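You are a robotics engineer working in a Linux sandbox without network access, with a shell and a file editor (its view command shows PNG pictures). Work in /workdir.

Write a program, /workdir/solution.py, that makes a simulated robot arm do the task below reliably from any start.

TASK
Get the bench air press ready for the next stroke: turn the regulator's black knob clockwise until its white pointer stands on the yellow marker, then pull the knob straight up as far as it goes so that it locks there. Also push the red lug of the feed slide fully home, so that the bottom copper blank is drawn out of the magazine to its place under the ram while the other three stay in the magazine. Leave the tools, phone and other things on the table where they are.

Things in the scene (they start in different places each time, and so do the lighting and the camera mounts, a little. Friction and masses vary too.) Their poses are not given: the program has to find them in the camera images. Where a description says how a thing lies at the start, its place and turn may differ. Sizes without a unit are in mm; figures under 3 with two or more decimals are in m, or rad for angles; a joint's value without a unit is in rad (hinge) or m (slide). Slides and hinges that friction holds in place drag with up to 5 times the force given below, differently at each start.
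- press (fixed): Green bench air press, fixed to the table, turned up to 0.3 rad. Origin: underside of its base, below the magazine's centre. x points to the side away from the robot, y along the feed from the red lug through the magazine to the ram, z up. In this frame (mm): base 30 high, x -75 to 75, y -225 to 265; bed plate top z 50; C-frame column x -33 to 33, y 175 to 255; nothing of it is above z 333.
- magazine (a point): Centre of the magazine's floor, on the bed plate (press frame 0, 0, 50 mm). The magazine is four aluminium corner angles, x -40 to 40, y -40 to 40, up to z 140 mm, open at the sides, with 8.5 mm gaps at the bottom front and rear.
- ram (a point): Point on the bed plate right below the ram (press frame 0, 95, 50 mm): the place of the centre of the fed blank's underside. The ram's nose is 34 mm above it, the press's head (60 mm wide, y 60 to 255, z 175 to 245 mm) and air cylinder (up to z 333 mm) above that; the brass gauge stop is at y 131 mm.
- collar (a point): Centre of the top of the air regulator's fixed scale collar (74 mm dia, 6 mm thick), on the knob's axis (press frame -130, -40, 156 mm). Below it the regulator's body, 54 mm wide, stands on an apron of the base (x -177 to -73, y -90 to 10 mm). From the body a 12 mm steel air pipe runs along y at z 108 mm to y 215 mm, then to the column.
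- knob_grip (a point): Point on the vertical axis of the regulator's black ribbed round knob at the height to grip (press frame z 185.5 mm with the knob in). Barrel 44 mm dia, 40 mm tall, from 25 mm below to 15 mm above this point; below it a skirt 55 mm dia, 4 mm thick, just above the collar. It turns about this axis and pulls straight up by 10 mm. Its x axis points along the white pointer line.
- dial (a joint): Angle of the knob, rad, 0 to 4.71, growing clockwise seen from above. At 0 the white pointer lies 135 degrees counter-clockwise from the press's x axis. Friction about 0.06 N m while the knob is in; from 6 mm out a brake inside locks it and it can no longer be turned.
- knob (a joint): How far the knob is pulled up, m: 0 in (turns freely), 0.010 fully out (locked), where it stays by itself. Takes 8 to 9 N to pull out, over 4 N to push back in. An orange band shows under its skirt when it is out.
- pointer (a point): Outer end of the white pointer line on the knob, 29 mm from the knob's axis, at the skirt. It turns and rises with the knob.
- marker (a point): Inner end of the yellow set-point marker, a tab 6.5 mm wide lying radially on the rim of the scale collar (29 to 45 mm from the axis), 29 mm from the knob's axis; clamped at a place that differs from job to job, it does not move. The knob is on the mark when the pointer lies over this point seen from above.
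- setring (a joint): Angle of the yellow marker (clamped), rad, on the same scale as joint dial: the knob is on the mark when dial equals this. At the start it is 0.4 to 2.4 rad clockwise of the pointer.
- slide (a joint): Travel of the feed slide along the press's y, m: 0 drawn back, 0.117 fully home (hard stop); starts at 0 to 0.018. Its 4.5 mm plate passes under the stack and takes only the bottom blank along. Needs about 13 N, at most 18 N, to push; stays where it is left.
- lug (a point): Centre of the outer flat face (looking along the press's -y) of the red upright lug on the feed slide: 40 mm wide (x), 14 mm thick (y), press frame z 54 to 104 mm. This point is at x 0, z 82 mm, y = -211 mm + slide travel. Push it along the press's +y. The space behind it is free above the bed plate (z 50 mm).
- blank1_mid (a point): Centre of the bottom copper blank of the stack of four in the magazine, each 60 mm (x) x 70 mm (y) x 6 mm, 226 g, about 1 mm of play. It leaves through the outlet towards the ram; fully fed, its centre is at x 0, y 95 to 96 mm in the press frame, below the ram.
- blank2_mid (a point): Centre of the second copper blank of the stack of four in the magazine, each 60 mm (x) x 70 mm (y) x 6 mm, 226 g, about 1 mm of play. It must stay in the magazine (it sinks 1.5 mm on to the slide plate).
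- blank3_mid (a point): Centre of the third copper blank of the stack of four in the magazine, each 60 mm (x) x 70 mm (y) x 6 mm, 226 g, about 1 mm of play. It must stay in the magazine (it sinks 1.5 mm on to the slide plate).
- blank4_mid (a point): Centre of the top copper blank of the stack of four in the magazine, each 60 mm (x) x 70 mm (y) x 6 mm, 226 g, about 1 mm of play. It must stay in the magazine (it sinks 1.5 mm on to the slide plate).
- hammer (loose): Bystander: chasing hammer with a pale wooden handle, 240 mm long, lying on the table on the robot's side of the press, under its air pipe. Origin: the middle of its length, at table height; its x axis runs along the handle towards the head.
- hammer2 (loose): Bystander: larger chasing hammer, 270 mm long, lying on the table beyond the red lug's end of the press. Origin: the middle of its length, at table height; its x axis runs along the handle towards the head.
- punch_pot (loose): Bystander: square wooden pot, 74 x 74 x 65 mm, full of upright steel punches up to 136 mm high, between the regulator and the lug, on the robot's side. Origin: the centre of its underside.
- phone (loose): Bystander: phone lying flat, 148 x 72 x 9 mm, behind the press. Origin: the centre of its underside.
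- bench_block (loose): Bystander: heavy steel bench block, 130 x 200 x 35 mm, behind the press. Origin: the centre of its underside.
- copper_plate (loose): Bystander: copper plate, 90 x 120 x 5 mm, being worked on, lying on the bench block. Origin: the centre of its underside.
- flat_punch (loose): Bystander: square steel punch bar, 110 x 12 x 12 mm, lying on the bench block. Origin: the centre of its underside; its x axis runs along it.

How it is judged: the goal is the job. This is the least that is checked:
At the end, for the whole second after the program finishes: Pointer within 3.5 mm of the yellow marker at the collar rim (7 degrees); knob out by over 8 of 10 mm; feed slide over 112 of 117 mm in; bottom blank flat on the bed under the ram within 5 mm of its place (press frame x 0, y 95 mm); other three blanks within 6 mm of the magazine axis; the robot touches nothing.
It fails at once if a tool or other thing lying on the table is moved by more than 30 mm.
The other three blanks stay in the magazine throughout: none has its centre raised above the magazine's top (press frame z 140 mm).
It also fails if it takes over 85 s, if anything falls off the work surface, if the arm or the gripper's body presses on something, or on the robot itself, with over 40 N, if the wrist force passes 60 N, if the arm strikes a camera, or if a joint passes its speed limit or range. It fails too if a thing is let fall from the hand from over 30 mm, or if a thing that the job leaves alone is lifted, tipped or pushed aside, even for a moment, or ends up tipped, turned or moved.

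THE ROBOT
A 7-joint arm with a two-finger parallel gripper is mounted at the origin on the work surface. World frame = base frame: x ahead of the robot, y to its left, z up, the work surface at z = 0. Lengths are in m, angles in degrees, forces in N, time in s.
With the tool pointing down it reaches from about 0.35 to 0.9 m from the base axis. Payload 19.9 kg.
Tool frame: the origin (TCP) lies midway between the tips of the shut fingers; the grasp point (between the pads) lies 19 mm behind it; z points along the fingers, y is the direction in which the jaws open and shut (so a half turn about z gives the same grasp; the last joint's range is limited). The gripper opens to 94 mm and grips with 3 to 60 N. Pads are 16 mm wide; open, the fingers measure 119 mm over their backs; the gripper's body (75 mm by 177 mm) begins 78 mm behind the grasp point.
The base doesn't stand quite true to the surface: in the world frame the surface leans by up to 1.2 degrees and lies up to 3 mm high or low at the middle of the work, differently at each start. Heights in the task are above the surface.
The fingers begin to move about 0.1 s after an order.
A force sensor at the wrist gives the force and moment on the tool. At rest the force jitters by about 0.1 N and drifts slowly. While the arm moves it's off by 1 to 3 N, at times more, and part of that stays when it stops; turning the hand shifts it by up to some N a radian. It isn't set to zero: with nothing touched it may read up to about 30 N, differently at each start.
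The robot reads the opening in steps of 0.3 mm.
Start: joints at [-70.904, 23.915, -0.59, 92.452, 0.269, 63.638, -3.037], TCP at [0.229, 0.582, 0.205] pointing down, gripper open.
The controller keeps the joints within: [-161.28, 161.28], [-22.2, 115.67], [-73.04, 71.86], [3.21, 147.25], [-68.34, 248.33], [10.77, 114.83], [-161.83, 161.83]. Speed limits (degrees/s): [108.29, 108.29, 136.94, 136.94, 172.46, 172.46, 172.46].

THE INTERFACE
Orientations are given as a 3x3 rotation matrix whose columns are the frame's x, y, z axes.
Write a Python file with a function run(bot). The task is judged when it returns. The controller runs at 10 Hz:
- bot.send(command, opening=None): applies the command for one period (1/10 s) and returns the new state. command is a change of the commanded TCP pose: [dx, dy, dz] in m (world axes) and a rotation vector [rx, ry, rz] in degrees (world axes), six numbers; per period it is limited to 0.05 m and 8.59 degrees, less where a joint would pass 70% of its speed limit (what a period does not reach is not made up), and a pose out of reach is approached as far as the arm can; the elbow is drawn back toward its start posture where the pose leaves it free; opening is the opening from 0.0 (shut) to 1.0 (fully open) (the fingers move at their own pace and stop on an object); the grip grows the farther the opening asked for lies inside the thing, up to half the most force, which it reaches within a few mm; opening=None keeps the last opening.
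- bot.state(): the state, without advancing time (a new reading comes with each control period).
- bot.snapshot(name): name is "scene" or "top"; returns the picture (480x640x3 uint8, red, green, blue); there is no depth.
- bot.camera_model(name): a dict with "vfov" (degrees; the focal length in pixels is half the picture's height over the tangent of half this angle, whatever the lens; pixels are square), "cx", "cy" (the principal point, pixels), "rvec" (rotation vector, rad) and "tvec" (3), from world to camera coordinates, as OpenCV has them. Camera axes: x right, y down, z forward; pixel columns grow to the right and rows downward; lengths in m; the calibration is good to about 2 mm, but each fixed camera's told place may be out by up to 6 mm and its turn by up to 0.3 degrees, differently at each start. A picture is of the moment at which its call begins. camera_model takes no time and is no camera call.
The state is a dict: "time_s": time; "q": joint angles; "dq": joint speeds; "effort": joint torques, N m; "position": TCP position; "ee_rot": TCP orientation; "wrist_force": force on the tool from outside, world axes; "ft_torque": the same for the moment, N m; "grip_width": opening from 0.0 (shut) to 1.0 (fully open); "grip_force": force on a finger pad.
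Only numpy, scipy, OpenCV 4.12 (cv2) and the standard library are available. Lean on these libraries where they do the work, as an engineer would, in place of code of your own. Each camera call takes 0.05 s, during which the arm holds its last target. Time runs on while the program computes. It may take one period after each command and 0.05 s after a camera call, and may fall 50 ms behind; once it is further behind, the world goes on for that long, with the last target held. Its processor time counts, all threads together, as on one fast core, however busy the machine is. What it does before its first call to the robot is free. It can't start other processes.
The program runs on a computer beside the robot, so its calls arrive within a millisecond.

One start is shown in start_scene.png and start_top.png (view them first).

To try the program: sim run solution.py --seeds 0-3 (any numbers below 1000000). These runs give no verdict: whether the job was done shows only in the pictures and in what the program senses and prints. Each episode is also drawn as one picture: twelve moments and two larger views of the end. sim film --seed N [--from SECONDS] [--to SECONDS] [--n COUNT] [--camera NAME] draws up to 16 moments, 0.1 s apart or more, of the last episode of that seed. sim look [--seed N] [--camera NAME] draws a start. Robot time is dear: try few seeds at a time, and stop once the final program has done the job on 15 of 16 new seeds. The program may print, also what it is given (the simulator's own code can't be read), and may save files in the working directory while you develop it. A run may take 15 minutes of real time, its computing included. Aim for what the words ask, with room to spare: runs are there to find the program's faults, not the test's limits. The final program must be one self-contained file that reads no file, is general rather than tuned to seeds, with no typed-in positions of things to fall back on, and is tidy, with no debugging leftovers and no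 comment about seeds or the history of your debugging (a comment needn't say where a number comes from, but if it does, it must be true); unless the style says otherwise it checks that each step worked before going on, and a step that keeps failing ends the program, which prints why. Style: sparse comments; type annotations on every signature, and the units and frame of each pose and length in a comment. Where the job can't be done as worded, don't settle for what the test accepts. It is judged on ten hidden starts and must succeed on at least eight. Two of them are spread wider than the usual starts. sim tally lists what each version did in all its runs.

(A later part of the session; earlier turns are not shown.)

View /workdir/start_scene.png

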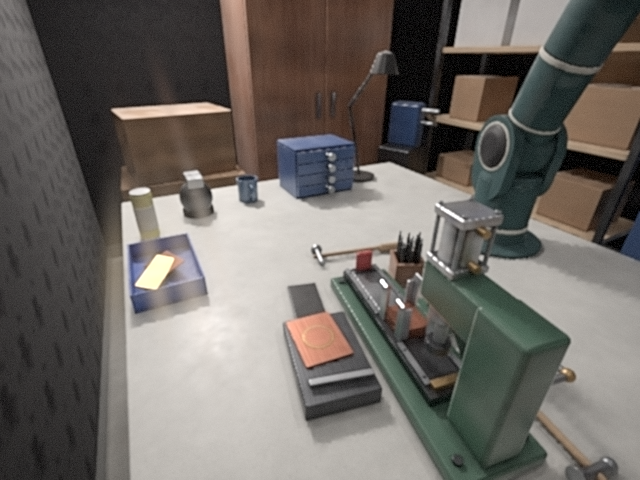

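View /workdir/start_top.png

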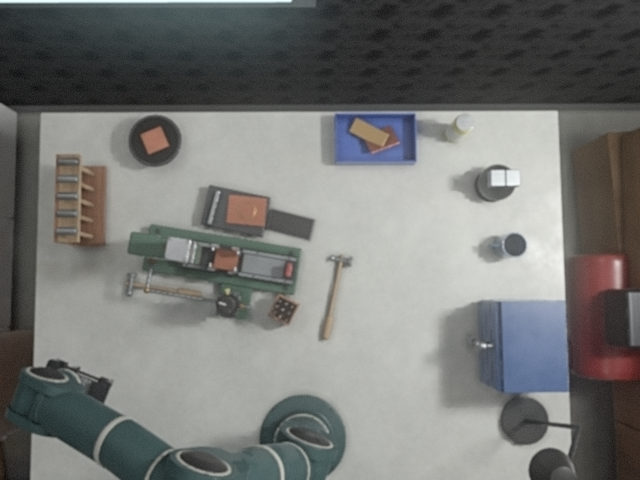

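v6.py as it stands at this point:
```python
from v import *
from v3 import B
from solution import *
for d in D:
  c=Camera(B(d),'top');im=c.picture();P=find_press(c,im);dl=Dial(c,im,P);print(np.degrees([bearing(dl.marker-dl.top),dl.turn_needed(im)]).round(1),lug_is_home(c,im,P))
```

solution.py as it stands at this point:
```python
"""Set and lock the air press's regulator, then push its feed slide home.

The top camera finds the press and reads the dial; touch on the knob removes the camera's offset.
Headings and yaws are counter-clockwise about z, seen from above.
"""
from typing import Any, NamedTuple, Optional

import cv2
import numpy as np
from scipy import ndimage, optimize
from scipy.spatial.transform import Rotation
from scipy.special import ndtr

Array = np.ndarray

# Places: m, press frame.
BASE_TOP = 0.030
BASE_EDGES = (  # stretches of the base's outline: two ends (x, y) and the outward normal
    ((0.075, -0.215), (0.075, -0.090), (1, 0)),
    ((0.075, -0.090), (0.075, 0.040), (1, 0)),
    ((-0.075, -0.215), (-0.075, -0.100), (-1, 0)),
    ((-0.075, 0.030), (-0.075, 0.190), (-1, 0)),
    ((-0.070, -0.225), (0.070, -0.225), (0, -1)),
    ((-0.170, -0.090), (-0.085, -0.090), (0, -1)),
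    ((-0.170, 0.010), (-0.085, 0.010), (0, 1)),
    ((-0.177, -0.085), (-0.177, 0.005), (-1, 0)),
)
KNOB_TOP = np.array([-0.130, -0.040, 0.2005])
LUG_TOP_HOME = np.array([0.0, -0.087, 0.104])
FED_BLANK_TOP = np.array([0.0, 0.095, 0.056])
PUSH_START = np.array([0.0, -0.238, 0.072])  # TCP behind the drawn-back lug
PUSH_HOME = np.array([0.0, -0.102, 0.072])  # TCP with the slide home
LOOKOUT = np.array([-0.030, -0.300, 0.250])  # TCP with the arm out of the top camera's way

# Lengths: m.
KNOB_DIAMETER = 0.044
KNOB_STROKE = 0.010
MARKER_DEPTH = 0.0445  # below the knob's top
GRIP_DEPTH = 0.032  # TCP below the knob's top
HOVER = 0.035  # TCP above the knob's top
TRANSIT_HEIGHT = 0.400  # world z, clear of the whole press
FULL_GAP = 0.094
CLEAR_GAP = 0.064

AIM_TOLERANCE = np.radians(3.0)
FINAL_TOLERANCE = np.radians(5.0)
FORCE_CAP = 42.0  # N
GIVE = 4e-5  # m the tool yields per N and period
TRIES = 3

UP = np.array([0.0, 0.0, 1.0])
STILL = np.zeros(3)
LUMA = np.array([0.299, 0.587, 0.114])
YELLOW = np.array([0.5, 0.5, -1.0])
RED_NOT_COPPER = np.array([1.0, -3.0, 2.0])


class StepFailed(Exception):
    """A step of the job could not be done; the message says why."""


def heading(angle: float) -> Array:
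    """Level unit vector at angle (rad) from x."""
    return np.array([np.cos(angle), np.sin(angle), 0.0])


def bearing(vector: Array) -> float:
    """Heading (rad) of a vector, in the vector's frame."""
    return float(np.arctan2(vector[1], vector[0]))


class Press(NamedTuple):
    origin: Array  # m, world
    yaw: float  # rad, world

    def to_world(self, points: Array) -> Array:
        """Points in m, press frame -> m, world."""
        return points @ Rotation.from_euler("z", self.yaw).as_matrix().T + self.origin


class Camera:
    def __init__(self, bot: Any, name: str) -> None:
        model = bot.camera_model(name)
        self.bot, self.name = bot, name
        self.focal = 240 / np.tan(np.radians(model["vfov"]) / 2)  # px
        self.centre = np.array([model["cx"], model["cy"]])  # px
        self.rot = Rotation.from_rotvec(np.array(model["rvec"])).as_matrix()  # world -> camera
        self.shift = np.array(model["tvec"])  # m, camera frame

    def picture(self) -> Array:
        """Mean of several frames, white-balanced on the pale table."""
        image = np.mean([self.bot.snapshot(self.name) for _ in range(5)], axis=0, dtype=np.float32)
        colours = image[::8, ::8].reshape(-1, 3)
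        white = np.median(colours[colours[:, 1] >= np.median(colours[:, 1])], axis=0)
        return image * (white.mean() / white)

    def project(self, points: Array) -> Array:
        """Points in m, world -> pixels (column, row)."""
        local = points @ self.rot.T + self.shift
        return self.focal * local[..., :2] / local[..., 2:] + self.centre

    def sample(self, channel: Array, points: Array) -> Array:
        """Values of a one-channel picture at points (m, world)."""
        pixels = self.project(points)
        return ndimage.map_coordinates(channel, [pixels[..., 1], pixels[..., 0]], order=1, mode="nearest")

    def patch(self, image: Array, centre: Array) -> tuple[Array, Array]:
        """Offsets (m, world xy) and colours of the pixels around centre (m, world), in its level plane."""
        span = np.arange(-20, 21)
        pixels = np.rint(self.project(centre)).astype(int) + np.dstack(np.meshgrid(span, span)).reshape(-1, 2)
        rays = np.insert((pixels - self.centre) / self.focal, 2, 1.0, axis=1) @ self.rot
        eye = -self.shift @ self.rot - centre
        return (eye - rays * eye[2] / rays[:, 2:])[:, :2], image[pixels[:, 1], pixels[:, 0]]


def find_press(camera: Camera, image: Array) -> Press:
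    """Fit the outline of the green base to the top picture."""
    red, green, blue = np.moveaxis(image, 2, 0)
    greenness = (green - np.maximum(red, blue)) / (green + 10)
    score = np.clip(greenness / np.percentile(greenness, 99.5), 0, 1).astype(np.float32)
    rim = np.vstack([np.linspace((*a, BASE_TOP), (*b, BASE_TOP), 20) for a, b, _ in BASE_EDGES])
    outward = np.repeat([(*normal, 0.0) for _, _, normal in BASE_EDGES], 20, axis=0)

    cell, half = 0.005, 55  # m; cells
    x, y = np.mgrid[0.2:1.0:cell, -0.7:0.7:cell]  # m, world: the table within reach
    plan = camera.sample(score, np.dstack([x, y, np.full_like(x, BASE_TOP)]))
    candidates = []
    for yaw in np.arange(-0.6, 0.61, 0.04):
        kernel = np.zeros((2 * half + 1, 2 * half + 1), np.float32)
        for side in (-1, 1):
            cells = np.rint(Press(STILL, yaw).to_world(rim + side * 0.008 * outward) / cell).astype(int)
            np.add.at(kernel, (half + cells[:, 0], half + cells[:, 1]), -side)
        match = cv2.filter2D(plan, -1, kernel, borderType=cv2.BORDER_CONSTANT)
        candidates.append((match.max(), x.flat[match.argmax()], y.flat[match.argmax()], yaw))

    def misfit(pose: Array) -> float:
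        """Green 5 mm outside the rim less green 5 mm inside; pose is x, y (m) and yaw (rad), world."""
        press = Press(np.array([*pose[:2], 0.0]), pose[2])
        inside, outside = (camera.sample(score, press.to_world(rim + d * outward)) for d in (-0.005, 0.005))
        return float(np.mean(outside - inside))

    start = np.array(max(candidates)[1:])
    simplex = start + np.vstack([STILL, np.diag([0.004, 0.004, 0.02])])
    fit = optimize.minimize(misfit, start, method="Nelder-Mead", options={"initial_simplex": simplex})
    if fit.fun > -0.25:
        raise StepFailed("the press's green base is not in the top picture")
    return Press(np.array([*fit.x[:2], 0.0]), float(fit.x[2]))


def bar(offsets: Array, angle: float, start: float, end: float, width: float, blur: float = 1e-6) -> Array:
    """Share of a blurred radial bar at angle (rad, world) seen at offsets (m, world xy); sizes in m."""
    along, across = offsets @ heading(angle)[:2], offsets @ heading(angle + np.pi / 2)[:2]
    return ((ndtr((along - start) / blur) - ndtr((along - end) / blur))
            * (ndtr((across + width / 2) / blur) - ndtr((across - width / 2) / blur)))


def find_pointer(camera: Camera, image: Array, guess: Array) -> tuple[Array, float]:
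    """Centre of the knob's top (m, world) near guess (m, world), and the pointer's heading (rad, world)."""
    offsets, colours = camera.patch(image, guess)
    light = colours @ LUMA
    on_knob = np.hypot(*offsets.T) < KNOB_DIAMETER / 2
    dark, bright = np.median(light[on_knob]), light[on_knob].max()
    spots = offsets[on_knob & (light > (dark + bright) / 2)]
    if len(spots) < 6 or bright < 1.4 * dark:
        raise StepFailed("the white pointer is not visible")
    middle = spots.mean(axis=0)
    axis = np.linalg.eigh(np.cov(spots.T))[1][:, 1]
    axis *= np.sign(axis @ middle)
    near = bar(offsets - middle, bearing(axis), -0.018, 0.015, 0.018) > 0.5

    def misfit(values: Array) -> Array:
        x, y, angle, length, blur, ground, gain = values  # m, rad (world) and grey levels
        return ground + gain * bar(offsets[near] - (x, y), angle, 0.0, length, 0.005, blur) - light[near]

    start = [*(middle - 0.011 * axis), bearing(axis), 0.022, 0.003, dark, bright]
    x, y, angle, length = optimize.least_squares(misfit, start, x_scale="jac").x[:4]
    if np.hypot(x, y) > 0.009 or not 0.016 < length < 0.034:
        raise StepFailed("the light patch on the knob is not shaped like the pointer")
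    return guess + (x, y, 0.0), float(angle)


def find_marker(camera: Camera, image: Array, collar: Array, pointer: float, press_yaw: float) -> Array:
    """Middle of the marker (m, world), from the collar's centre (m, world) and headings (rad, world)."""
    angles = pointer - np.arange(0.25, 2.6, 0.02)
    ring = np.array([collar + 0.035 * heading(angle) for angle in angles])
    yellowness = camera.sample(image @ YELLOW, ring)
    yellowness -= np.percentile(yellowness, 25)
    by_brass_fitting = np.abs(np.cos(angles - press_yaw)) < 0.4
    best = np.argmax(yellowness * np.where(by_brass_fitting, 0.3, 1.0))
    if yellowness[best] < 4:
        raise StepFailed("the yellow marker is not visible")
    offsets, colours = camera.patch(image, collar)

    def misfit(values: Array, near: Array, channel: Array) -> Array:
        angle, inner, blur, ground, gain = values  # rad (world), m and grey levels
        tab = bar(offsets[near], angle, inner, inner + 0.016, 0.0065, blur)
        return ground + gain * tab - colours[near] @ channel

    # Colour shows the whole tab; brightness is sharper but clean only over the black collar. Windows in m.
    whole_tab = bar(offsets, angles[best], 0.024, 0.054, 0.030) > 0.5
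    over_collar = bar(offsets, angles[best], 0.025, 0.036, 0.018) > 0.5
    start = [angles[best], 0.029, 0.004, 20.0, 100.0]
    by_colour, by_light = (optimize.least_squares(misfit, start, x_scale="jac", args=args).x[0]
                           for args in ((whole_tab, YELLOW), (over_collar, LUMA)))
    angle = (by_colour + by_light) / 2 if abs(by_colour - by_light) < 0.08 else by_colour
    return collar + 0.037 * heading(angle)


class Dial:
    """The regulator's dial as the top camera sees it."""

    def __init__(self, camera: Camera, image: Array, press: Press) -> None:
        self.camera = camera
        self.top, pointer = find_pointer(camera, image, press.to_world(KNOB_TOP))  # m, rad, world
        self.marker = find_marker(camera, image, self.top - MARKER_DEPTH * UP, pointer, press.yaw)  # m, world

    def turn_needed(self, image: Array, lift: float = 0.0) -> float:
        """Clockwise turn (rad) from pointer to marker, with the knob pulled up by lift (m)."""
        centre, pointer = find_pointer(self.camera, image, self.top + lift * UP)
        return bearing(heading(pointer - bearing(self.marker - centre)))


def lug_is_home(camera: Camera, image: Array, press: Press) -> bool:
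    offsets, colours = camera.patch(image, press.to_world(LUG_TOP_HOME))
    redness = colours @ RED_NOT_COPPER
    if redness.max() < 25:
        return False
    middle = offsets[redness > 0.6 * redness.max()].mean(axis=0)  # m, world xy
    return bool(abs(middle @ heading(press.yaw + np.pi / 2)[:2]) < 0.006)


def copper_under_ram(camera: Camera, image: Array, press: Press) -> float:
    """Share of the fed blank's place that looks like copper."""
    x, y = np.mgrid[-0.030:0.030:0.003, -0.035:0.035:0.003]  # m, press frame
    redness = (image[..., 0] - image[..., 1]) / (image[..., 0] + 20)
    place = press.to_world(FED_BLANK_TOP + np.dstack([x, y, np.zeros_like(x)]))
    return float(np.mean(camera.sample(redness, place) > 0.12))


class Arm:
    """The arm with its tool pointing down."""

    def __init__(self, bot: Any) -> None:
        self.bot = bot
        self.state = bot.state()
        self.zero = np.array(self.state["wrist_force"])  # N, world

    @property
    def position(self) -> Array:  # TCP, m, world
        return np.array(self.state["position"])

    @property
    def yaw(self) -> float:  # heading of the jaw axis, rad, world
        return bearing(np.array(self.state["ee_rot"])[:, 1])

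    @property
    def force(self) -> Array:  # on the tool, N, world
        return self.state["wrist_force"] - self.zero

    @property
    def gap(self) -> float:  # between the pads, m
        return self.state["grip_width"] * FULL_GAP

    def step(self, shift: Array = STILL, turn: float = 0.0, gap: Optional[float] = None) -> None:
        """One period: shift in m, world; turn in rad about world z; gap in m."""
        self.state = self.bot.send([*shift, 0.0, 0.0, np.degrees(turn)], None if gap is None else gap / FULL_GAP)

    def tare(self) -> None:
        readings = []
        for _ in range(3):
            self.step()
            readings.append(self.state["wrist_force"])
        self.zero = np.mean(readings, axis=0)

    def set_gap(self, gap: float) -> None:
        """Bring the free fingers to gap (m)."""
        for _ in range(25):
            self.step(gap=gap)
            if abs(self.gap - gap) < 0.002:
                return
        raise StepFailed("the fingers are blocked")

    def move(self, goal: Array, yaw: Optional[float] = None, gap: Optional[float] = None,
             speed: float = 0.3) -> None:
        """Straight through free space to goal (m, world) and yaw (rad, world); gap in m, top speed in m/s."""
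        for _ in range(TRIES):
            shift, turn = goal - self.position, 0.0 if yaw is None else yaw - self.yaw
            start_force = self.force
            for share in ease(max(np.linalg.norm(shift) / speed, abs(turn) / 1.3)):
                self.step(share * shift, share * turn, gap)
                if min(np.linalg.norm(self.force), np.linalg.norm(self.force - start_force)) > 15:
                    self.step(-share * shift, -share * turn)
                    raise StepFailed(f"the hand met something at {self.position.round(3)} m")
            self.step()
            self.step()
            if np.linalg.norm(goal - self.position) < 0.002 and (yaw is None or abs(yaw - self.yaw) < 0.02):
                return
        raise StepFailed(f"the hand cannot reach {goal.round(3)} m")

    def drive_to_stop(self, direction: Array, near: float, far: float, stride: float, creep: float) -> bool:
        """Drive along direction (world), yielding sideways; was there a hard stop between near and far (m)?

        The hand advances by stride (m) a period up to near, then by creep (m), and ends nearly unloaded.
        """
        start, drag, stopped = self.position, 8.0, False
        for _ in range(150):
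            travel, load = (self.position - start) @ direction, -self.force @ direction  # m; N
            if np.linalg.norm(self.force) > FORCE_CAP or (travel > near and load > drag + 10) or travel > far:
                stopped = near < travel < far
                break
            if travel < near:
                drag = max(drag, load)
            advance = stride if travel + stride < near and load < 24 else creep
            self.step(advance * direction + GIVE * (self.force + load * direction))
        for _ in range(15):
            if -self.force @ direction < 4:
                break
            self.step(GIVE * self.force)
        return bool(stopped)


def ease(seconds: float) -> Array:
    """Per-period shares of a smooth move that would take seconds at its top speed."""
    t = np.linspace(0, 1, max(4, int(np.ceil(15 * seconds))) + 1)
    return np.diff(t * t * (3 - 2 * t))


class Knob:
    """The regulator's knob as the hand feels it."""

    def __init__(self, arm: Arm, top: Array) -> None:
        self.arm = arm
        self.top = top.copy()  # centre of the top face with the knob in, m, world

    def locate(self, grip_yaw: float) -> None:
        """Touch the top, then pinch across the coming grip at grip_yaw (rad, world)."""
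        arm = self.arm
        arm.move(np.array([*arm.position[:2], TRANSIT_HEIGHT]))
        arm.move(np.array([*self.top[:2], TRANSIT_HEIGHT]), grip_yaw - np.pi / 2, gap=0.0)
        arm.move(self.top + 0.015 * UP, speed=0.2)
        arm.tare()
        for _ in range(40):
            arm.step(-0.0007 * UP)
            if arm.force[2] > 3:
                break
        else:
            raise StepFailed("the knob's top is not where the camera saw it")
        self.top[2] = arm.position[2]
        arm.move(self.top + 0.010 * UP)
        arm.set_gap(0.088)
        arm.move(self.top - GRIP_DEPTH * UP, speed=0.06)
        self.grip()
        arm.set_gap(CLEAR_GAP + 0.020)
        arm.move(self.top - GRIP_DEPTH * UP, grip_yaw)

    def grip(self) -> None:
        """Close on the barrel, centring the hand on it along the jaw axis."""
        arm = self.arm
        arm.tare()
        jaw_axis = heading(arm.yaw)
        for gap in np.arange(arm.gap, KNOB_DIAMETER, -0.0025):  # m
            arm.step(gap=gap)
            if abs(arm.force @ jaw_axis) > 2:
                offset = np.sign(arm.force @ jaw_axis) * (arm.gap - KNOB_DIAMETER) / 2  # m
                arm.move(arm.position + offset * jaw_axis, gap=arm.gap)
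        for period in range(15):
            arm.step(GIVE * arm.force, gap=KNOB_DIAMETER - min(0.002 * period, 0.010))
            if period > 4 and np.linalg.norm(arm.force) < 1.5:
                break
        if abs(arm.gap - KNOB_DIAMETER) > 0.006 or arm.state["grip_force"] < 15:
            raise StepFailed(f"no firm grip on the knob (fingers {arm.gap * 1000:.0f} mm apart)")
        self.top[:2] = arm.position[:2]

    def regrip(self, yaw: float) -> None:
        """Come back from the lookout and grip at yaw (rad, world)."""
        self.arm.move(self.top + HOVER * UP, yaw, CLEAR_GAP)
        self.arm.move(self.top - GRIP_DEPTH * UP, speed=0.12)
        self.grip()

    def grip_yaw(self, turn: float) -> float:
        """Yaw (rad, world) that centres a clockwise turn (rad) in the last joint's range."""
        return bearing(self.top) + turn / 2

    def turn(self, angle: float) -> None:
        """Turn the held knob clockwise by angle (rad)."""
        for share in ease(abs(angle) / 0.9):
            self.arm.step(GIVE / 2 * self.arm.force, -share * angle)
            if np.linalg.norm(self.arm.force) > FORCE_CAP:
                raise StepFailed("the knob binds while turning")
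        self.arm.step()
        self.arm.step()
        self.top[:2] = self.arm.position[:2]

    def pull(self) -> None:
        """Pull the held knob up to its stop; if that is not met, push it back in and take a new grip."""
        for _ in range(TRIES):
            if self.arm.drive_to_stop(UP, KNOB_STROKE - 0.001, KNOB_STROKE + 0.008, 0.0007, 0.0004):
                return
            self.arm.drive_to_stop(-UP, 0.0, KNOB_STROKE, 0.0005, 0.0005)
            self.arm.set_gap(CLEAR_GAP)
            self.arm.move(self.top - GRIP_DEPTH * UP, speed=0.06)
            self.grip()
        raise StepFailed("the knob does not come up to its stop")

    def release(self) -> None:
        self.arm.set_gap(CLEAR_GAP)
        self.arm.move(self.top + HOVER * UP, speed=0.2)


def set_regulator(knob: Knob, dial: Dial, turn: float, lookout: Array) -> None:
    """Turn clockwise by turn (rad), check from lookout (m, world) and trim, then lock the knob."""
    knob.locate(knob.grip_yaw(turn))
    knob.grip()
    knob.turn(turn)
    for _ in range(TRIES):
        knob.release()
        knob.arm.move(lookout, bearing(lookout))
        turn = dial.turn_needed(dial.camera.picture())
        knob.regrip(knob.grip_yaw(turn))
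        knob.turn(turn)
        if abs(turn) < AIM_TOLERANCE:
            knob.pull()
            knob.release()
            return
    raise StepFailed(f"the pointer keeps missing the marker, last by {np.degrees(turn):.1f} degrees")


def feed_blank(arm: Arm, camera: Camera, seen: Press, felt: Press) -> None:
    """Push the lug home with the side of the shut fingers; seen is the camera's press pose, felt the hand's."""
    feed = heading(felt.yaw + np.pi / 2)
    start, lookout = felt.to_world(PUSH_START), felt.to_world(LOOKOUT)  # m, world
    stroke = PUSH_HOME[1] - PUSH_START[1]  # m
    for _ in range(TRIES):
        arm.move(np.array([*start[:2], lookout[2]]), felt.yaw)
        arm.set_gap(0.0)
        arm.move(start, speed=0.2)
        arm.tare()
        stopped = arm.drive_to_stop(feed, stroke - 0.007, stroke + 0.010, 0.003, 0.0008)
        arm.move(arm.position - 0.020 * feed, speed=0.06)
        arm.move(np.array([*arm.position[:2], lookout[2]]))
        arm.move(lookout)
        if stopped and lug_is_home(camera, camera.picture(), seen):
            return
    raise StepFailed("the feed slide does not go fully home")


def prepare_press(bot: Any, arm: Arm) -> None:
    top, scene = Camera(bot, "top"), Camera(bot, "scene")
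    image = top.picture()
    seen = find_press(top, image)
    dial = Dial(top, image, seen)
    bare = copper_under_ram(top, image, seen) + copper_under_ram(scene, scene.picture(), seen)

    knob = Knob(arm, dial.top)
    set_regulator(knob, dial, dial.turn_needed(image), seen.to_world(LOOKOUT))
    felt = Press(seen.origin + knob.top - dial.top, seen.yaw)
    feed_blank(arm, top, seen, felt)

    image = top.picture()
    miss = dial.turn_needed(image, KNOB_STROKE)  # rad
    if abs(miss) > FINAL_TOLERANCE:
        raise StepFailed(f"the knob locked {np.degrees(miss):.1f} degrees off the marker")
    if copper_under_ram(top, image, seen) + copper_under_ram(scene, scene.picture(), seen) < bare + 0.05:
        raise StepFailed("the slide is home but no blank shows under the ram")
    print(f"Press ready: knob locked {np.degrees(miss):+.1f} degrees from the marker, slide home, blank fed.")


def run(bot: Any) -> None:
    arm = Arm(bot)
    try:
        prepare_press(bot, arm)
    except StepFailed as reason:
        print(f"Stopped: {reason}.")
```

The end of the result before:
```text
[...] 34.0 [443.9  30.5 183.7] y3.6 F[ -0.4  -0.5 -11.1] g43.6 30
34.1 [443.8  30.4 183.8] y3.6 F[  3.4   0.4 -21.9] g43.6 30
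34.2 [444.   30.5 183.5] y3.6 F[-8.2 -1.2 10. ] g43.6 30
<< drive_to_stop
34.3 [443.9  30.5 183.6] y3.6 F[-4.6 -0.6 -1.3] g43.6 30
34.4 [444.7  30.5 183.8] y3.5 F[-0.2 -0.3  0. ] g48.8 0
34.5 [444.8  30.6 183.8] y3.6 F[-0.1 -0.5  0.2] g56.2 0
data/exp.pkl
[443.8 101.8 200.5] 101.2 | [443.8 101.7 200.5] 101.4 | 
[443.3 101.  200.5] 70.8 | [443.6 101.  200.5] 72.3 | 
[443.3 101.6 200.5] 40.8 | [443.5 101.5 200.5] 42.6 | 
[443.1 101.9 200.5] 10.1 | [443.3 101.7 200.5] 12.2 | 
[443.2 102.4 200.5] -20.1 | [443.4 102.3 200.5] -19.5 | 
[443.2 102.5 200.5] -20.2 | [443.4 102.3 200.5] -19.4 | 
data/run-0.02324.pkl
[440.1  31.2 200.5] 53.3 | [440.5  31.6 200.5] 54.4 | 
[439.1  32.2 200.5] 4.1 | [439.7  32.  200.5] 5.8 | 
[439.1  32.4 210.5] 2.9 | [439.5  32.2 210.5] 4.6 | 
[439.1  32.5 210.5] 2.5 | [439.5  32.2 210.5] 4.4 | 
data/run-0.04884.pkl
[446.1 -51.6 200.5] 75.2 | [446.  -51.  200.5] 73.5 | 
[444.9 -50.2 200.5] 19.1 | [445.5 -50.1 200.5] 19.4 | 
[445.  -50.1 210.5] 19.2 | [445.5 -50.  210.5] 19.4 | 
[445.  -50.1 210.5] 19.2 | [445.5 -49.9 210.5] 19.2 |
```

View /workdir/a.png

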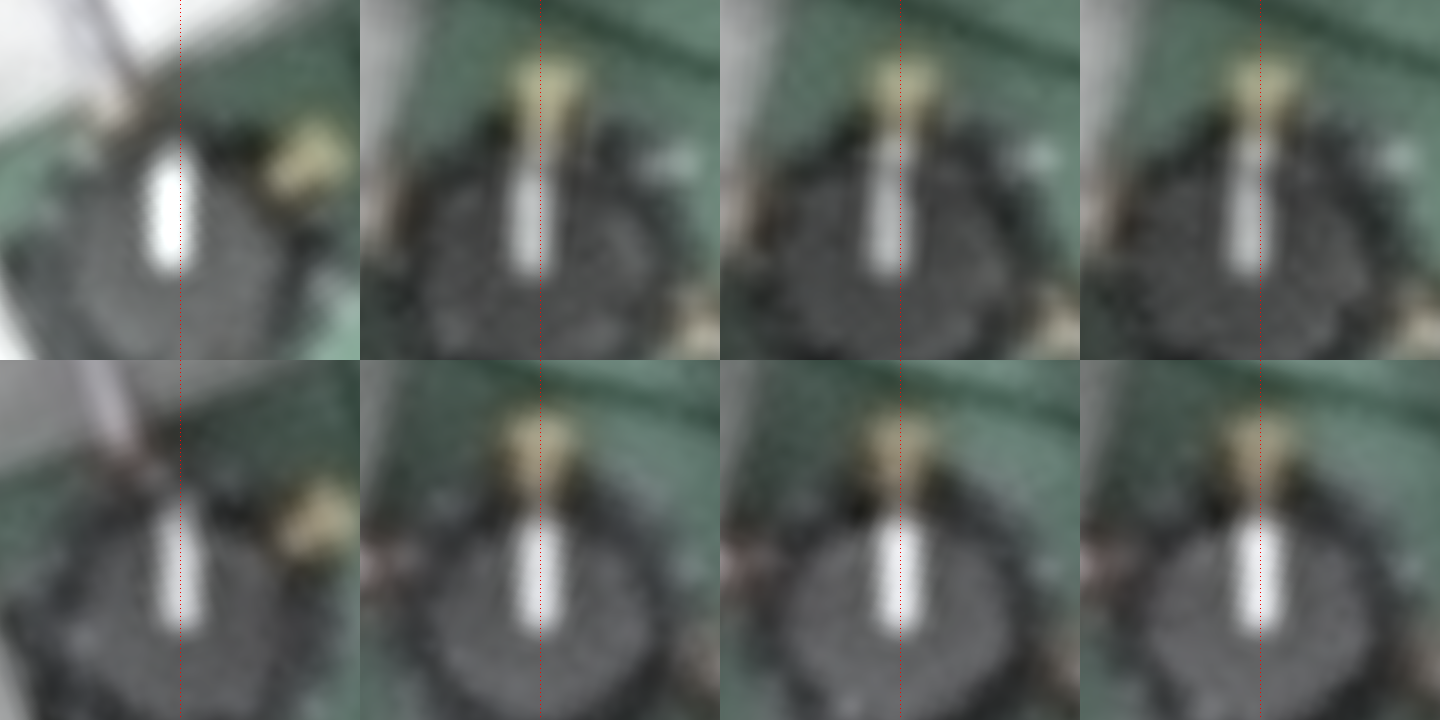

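```bash
cd /workdir; python3 - <<'E'
s=open('solution.py').read()
def rep(a,b):
    global s
    assert s.count(a)==1,a
    s=s.replace(a,b)
rep("GIVE = 4e-5  # m the tool yields per N and period","GIVE = np.array([3.5e-5, 3.5e-5, 1e-5])  # m the tool yields per N and period, world axes")
rep('''    near = bar(offsets - middle, bearing(axis), -0.018, 0.015, 0.018) > 0.5
''','''    # The window (m) leaves out the line's outer end, which lies lower and is shifted by parallax.
    near = bar(offsets - middle, bearing(axis), -0.018, 0.009, 0.018) > 0.5
''')
rep("x, y, angle, length, blur, ground, gain = values","x, y, angle, blur, ground, gain = values")
rep("angle, 0.0, length, 0.005","angle, 0.0, 0.023, 0.005")
rep("bearing(axis), 0.022, 0.003, dark, bright]","bearing(axis), 0.003, dark, bright]")
rep('''    x, y, angle, length = optimize.least_squares(misfit, start, x_scale="jac").x[:4]
    if np.hypot(x, y) > 0.009 or not 0.016 < length < 0.034:
''','''    fit = optimize.least_squares(misfit, start, x_scale="jac")
    x, y, angle = fit.x[:3]
    if np.hypot(x, y) > 0.009 or fit.fun.std() > 0.5 * light[near].std():
''')
rep("KNOB_STROKE + 0.008, 0.0007, 0.0004)","KNOB_STROKE + 0.008, 0.0007, 0.0003)")
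rep('''        for _ in range(15):
            if -self.force @ direction < 4:''','''        for _ in range(6):
            if -self.force @ direction < 6:''')
rep("and ends nearly unloaded.","and eases off at the end.")
open('solution.py','w').write(s)
E
python3 v6.py
(cat solution.py; echo "OFFSET=np.array([.008,-.008,0])"; cat dev_tail.py; cat <<'E'
_t=Knob.turn;_n=[0,0]
def _turn(s,a):
    _n[0]+=1; _t(s,a-(.25 if _n[0]==1 else 0))
Knob.turn=_turn
_d=Arm.drive_to_stop
def _drive(s,*a):
    _n[1]+=1; return _d(s,*a) and _n[1]>1
Arm.drive_to_stop=_drive
E
) > dev.py; sim run dev.py --seeds 1,7
```

```text
[-20.9 122.5] False
[ 11.7 118.9] False
[21.9 81.2] False
[21.6 52.5] False
[ 4.8 49. ] False
[19.5 93.6] False
[ -3.  117.8] False
[-14.4  97.5] False
seed 1: ran (74.81 s, 0.06 s of it while the program computed)
  peaks (forces smoothed over 0.04 s; joint_speed as a share of its limit): {'wrist_N': 26.92, 'joint_speed': 0.4}
  printed:
    find_press Press(origin=array([0.57752842, 0.09635103, 0.        ]), yaw=0.26324753723973054)
    find_pointer (array([0.46471601, 0.02314491, 0.2005    ]), 2.276697799769689)
    copper_under_ram 0.0
    copper_under_ram 0.11041666666666666
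    find_pointer (array([0.46474728, 0.02312522, 0.2005    ]), 2.278113523952474)
    turn_needed 118.7
    grip [468.6  17.4 202.9] t 16.1583
    grip [467.3  15.  202.9] t 23.0583
    turn [467.   14.8 202.9] t 26.3583
    find_pointer (array([0.46328512, 0.02284751, 0.2005    ]), 0.4593709170767239)
    turn_needed 14.6
    grip [467.1  15.4 202.9] t 34.6083
    turn [467.2  15.4 202.9] t 35.3083
    find_pointer (array([0.46311964, 0.02308382, 0.2005    ]), 0.21115345245298528)
    turn_needed 0.8
    grip [467.2  16.  202.9] t 43.1583
    turn [467.2  16.  202.9] t 43.7583
    drive_to_stop True
    drive_to_stop False
    grip [467.2  16.  202.9] t 51.6583
    drive_to_stop True
    drive_to_stop True
    lug_is_home True
    find_pointer (array([0.46294481, 0.02318001, 0.2105    ]), 0.19022889796549403)
    turn_needed -0.3
    copper_under_ram 0.1625
    copper_under_ram 0.8145833333333333
    Press ready: knob locked -0.3 degrees from the marker, slide home, blank fed.
    -0.04785 69.3083
    knob out mm 10.21
seed 7: ran (72.05 s)
  peaks (forces smoothed over 0.04 s; joint_speed as a share of its limit): {'wrist_N': 26.5, 'joint_speed': 0.39}
  printed:
    find_press Press(origin=array([0.66621331, 0.10220939, 0.        ]), yaw=-0.1688108395722061)
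    find_pointer (array([0.53145884, 0.08059847, 0.2005    ]), 1.4450250142142647)
    copper_under_ram 0.0
    copper_under_ram 0.0
    find_pointer (array([0.53149158, 0.08059102, 0.2005    ]), 1.4491143814342295)
    turn_needed 97.4
    grip [528.4  80.  203.1] t 16.0
    grip [530.8  83.5 203.1] t 22.0
    turn [530.5  83.7 203.1] t 24.7
    find_pointer (array([0.53123696, 0.08103655, 0.2005    ]), -0.014128207248010737)
    turn_needed 14.1
    grip [530.5  84.7 203.1] t 32.25
    turn [530.7  84.8 203.1] t 32.95
    find_pointer (array([0.53092073, 0.08115736, 0.2005    ]), -0.25347689415985863)
    turn_needed 0.5
    grip [530.5  85.7 203.1] t 40.5
    turn [530.5  85.7 203.1] t 41.1
    drive_to_stop True
    drive_to_stop False
    grip [530.4  85.7 203.1] t 49.3
    drive_to_stop True
    drive_to_stop True
    lug_is_home True
    find_pointer (array([0.53105939, 0.08086339, 0.2105    ]), -0.24786034512346497)
    turn_needed 0.4
    copper_under_ram 0.4583333333333333
    copper_under_ram 0.4791666666666667
    Press ready: knob locked +0.4 degrees from the marker, slide home, blank fed.
    -0.03189 66.65
    knob out mm 10.39
seed 1 drawn, picture: /workdir/pics/film_13_1.png
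seed 7 drawn, picture: /workdir/pics/film_13_7.png
2 run
```

```bash
cd /workdir; python3 - <<'E'
s=open('solution.py').read()
a='''mm apart)")
        self.top[:2] = arm.position[:2]
'''
assert s.count(a)==1
s=s.replace(a,'''mm apart)")
        self.top += ((arm.position - self.top) @ jaw_axis) * jaw_axis
''')
open('solution.py','w').write(s)
E
sim run solution.py --seeds 100-103
```

```text
seed 100: ran (53.0 s)
  peaks (forces smoothed over 0.04 s; joint_speed as a share of its limit): {'wrist_N': 22.35, 'joint_speed': 0.4}
  printed:
    Press ready: knob locked +0.1 degrees from the marker, slide home, blank fed.
seed 101: ran (52.56 s, 0.06 s of it while the program computed)
  peaks (forces smoothed over 0.04 s; joint_speed as a share of its limit): {'wrist_N': 23.22, 'joint_speed': 0.4}
  printed:
    Press ready: knob locked +0.2 degrees from the marker, slide home, blank fed.
seed 102: ran (53.36 s, 0.06 s of it while the program computed)
  peaks (forces smoothed over 0.04 s; joint_speed as a share of its limit): {'wrist_N': 27.37, 'joint_speed': 0.39}
  printed:
    Press ready: knob locked +0.5 degrees from the marker, slide home, blank fed.
seed 103: ran (54.05 s, 0.05 s of it while the program computed)
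  peaks (forces smoothed over 0.04 s; joint_speed as a share of its limit): {'wrist_N': 23.24, 'joint_speed': 0.4}
  printed:
    Press ready: knob locked -0.3 degrees from the marker, slide home, blank fed.
seed 100 drawn, picture: /workdir/pics/film_17_100.png
seed 101 drawn, picture: /workdir/pics/film_17_101.png
seed 102 drawn, picture: /workdir/pics/film_17_102.png
seed 103 drawn, picture: /workdir/pics/film_17_103.png
4 run
```

```bash
cd /workdir; sim run solution.py --seeds 104-109 | grep -v -e drawn -e printed:
```

```text
seed 104: ran (52.3 s)
  peaks (forces smoothed over 0.04 s; joint_speed as a share of its limit): {'wrist_N': 22.34, 'joint_speed': 0.4}
    Press ready: knob locked -0.4 degrees from the marker, slide home, blank fed.
seed 105: ran (52.45 s, 0.05 s of it while the program computed)
  peaks (forces smoothed over 0.04 s; joint_speed as a share of its limit): {'wrist_N': 26.67, 'joint_speed': 0.39}
    Press ready: knob locked +0.4 degrees from the marker, slide home, blank fed.
seed 106: ran (52.95 s, 0.05 s of it while the program computed)
  peaks (forces smoothed over 0.04 s; joint_speed as a share of its limit): {'wrist_N': 19.71, 'joint_speed': 0.4}
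    Press ready: knob locked +0.1 degrees from the marker, slide home, blank fed.
seed 107: ran (53.0 s)
  peaks (forces smoothed over 0.04 s; joint_speed as a share of its limit): {'wrist_N': 26.48, 'joint_speed': 0.4}
    Press ready: knob locked -0.4 degrees from the marker, slide home, blank fed.
seed 108: ran (50.37 s, 0.07 s of it while the program computed)
  peaks (forces smoothed over 0.04 s; joint_speed as a share of its limit): {'wrist_N': 24.38, 'joint_speed': 0.4}
    Press ready: knob locked -0.0 degrees from the marker, slide home, blank fed.
seed 109: ran (52.26 s, 0.06 s of it while the program computed)
  peaks (forces smoothed over 0.04 s; joint_speed as a share of its limit): {'wrist_N': 27.2, 'joint_speed': 0.4}
    Press ready: knob locked +1.5 degrees from the marker, slide home, blank fed.
6 run
```

```bash
cd /workdir; sim run solution.py --seeds 110-115 | grep -v -e drawn -e printed:; python3 - <<'E'
import cv2,glob,numpy as np
T=[];S=[]
for s in range(100,116):
    im=cv2.imread(glob.glob(f'pics/film_*_{s}.png')[0])
    t=cv2.resize(im[675+140:675+350,130:410],None,fx=1.75,fy=1.75,interpolation=2);c=cv2.resize(im[675+140:675+450,810:1200],None,fx=1.25,fy=1.25,interpolation=2)
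    for x in t,c: cv2.putText(x,str(s),(5,20),0,.7,(0,0,255),2)
    T.append(t);S.append(c)
for n,L in(('a',T),('b',S)): cv2.imwrite(n+'.png',np.vstack([np.hstack(L[i:i+4]) for i in range(0,16,4)]))
E
sim tally
```

View /workdir/a.png

View /workdir/b.png

```text
seed 110: ran (53.18 s, 0.08 s of it while the program computed)
  peaks (forces smoothed over 0.04 s; joint_speed as a share of its limit): {'wrist_N': 27.37, 'joint_speed': 0.4}
    Press ready: knob locked +0.0 degrees from the marker, slide home, blank fed.
seed 111: ran (54.6 s)
  peaks (forces smoothed over 0.04 s; joint_speed as a share of its limit): {'wrist_N': 27.5, 'joint_speed': 0.4}
    Press ready: knob locked +1.0 degrees from the marker, slide home, blank fed.
seed 112: ran (51.15 s, 0.05 s of it while the program computed)
  peaks (forces smoothed over 0.04 s; joint_speed as a share of its limit): {'wrist_N': 23.66, 'joint_speed': 0.4}
    Press ready: knob locked +1.2 degrees from the marker, slide home, blank fed.
seed 113: ran (52.77 s, 0.07 s of it while the program computed)
  peaks (forces smoothed over 0.04 s; joint_speed as a share of its limit): {'wrist_N': 24.69, 'joint_speed': 0.41}
    Press ready: knob locked +0.4 degrees from the marker, slide home, blank fed.
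seed 114: ran (54.17 s, 0.07 s of it while the program computed)
  peaks (forces smoothed over 0.04 s; joint_speed as a share of its limit): {'wrist_N': 22.52, 'joint_speed': 0.4}
    Press ready: knob locked +1.7 degrees from the marker, slide home, blank fed.
seed 115: ran (52.07 s, 0.07 s of it while the program computed)
  peaks (forces smoothed over 0.04 s; joint_speed as a share of its limit): {'wrist_N': 22.75, 'joint_speed': 0.4}
    Press ready: knob locked +1.4 degrees from the marker, slide home, blank fed.
6 run
version 1, grab.py: 8 runs, on seeds 0-7; peak wrist force 0 N, highest fall 0 mm, largest shift of a thing to be left alone 0 mm
version 2, exp.py: 1 runs, on seeds 0; peak wrist force 37 N, highest fall 0 mm, largest shift of a thing to be left alone 0 mm
version 3, dev.py: 2 runs, on seeds 3-4; peak wrist force 21 N, highest fall 0 mm, largest shift of a thing to be left alone 0 mm
version 4, dev.py: 2 runs, on seeds 1,7; peak wrist force 27 N, highest fall 0 mm, largest shift of a thing to be left alone 0 mm
version 5, solution.py as it stands: 16 runs, on seeds 100-115; peak wrist force 28 N, highest fall 0 mm, largest shift of a thing to be left alone 0 mm
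```

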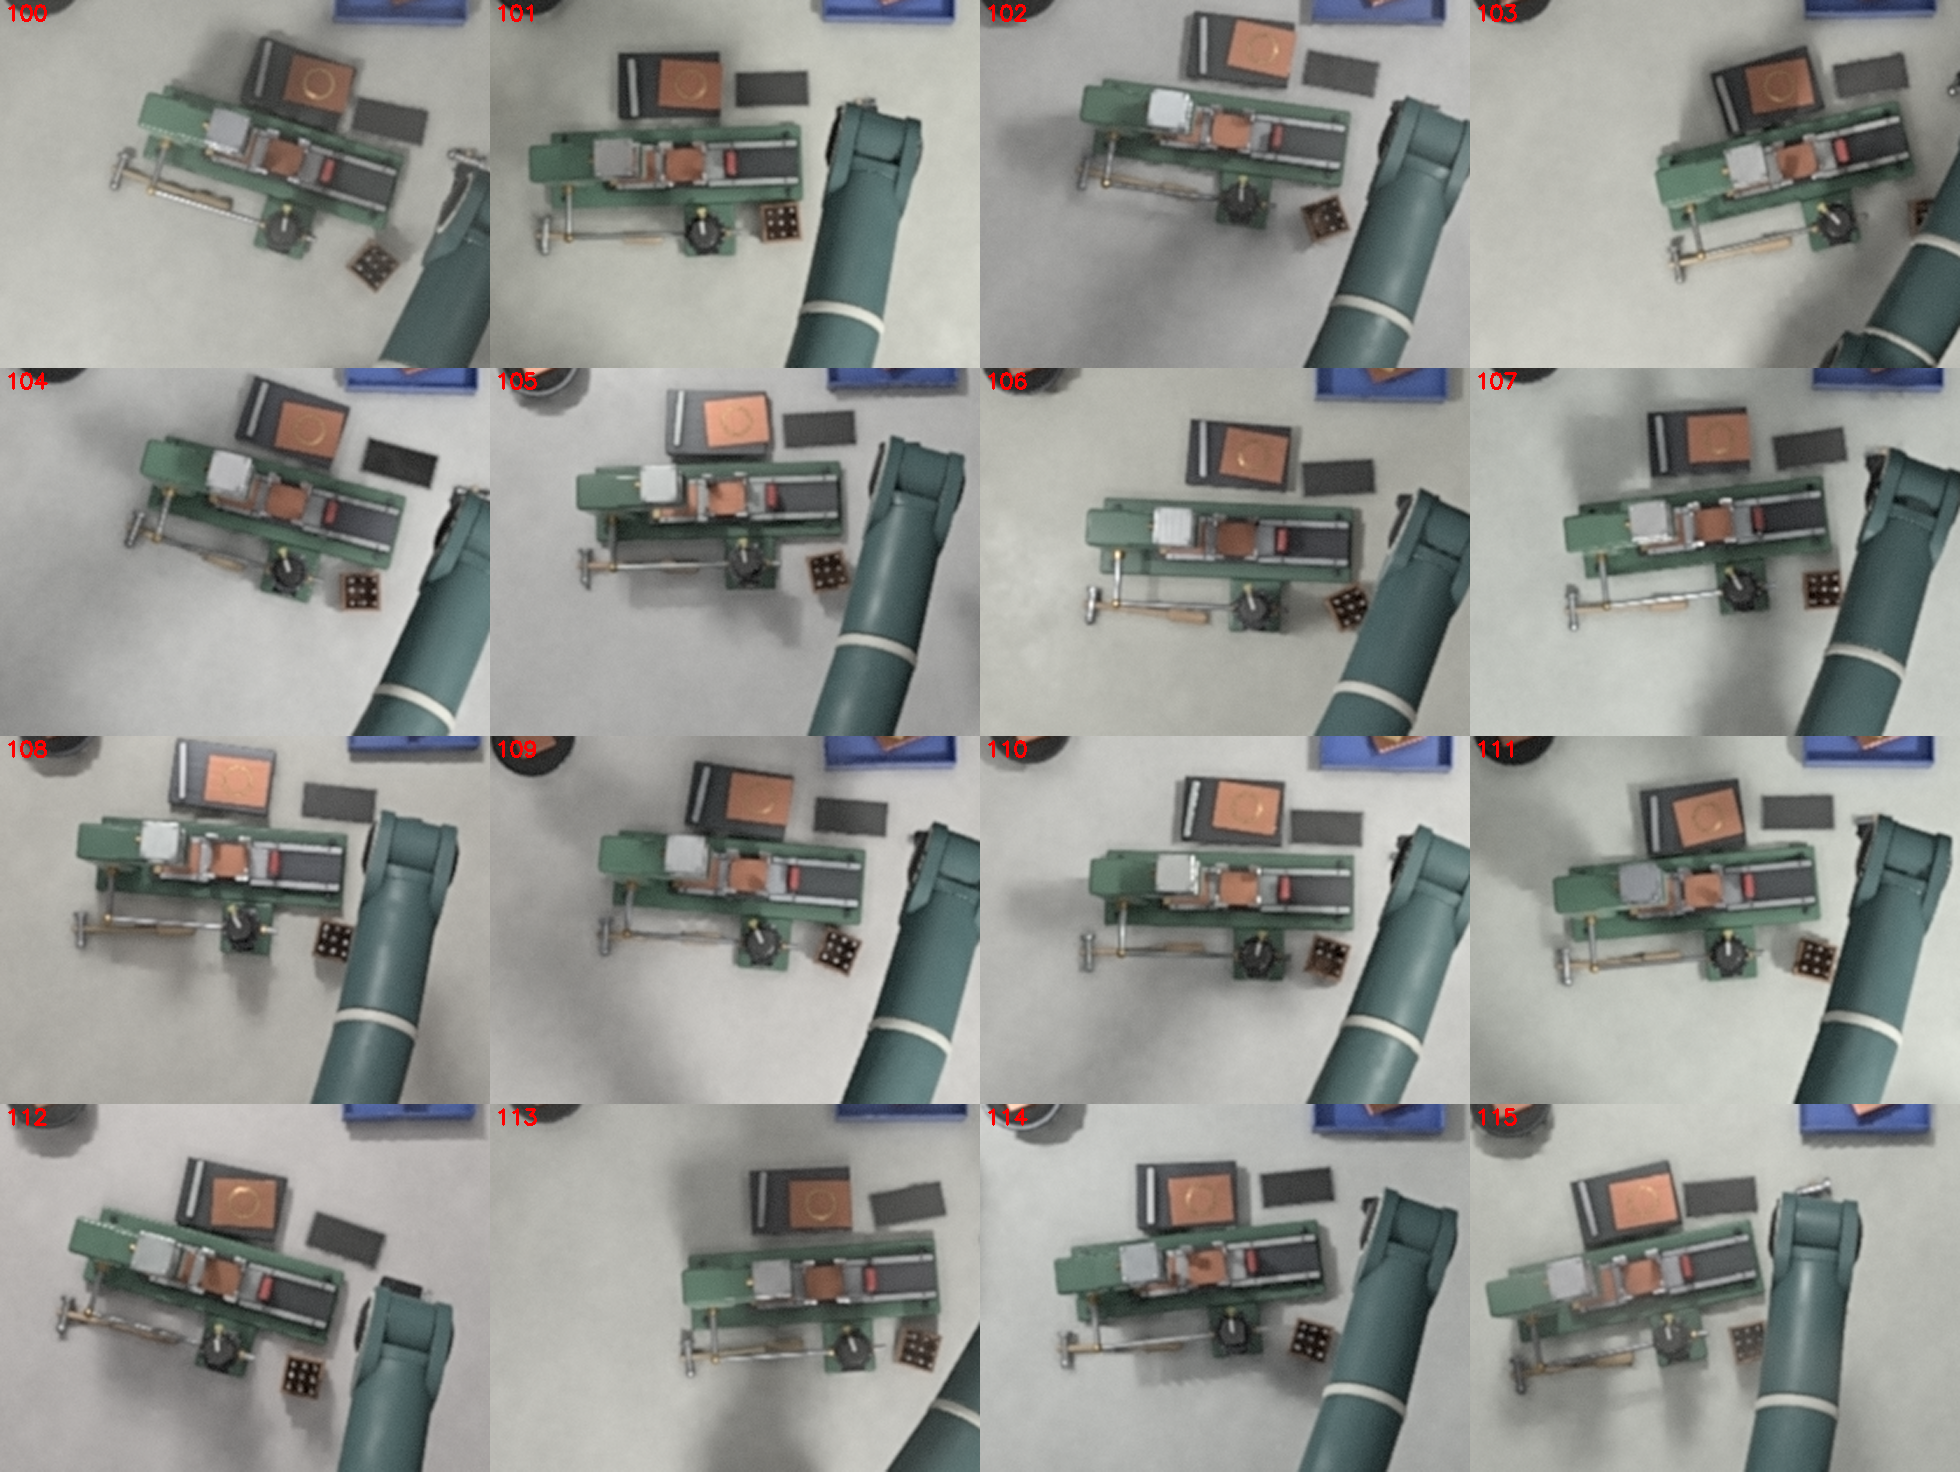

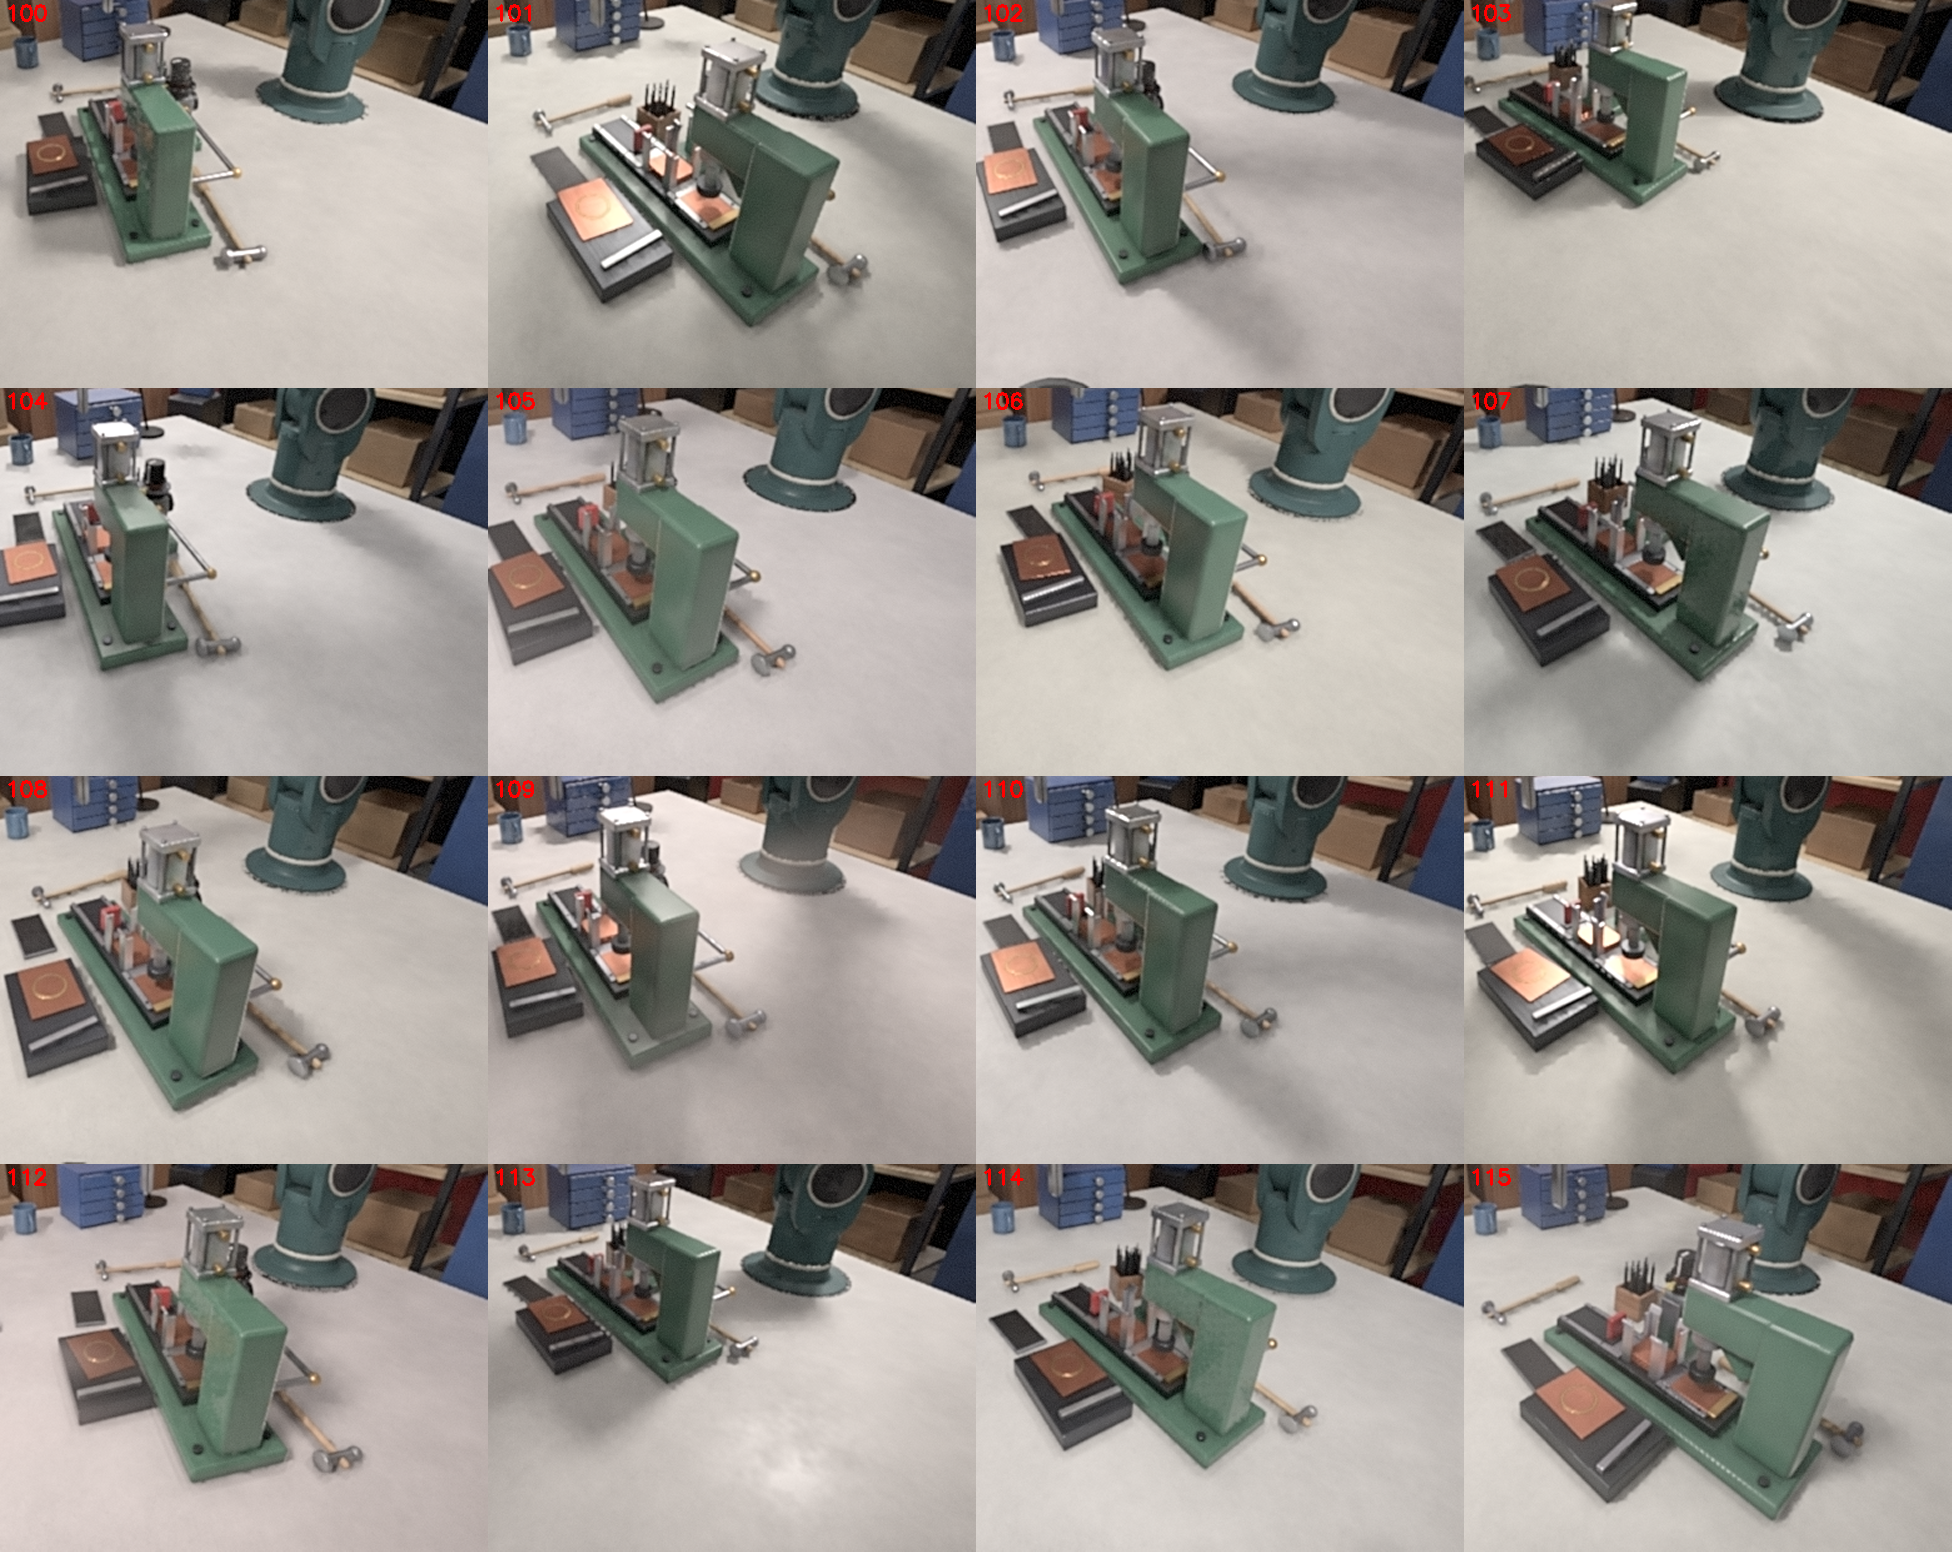

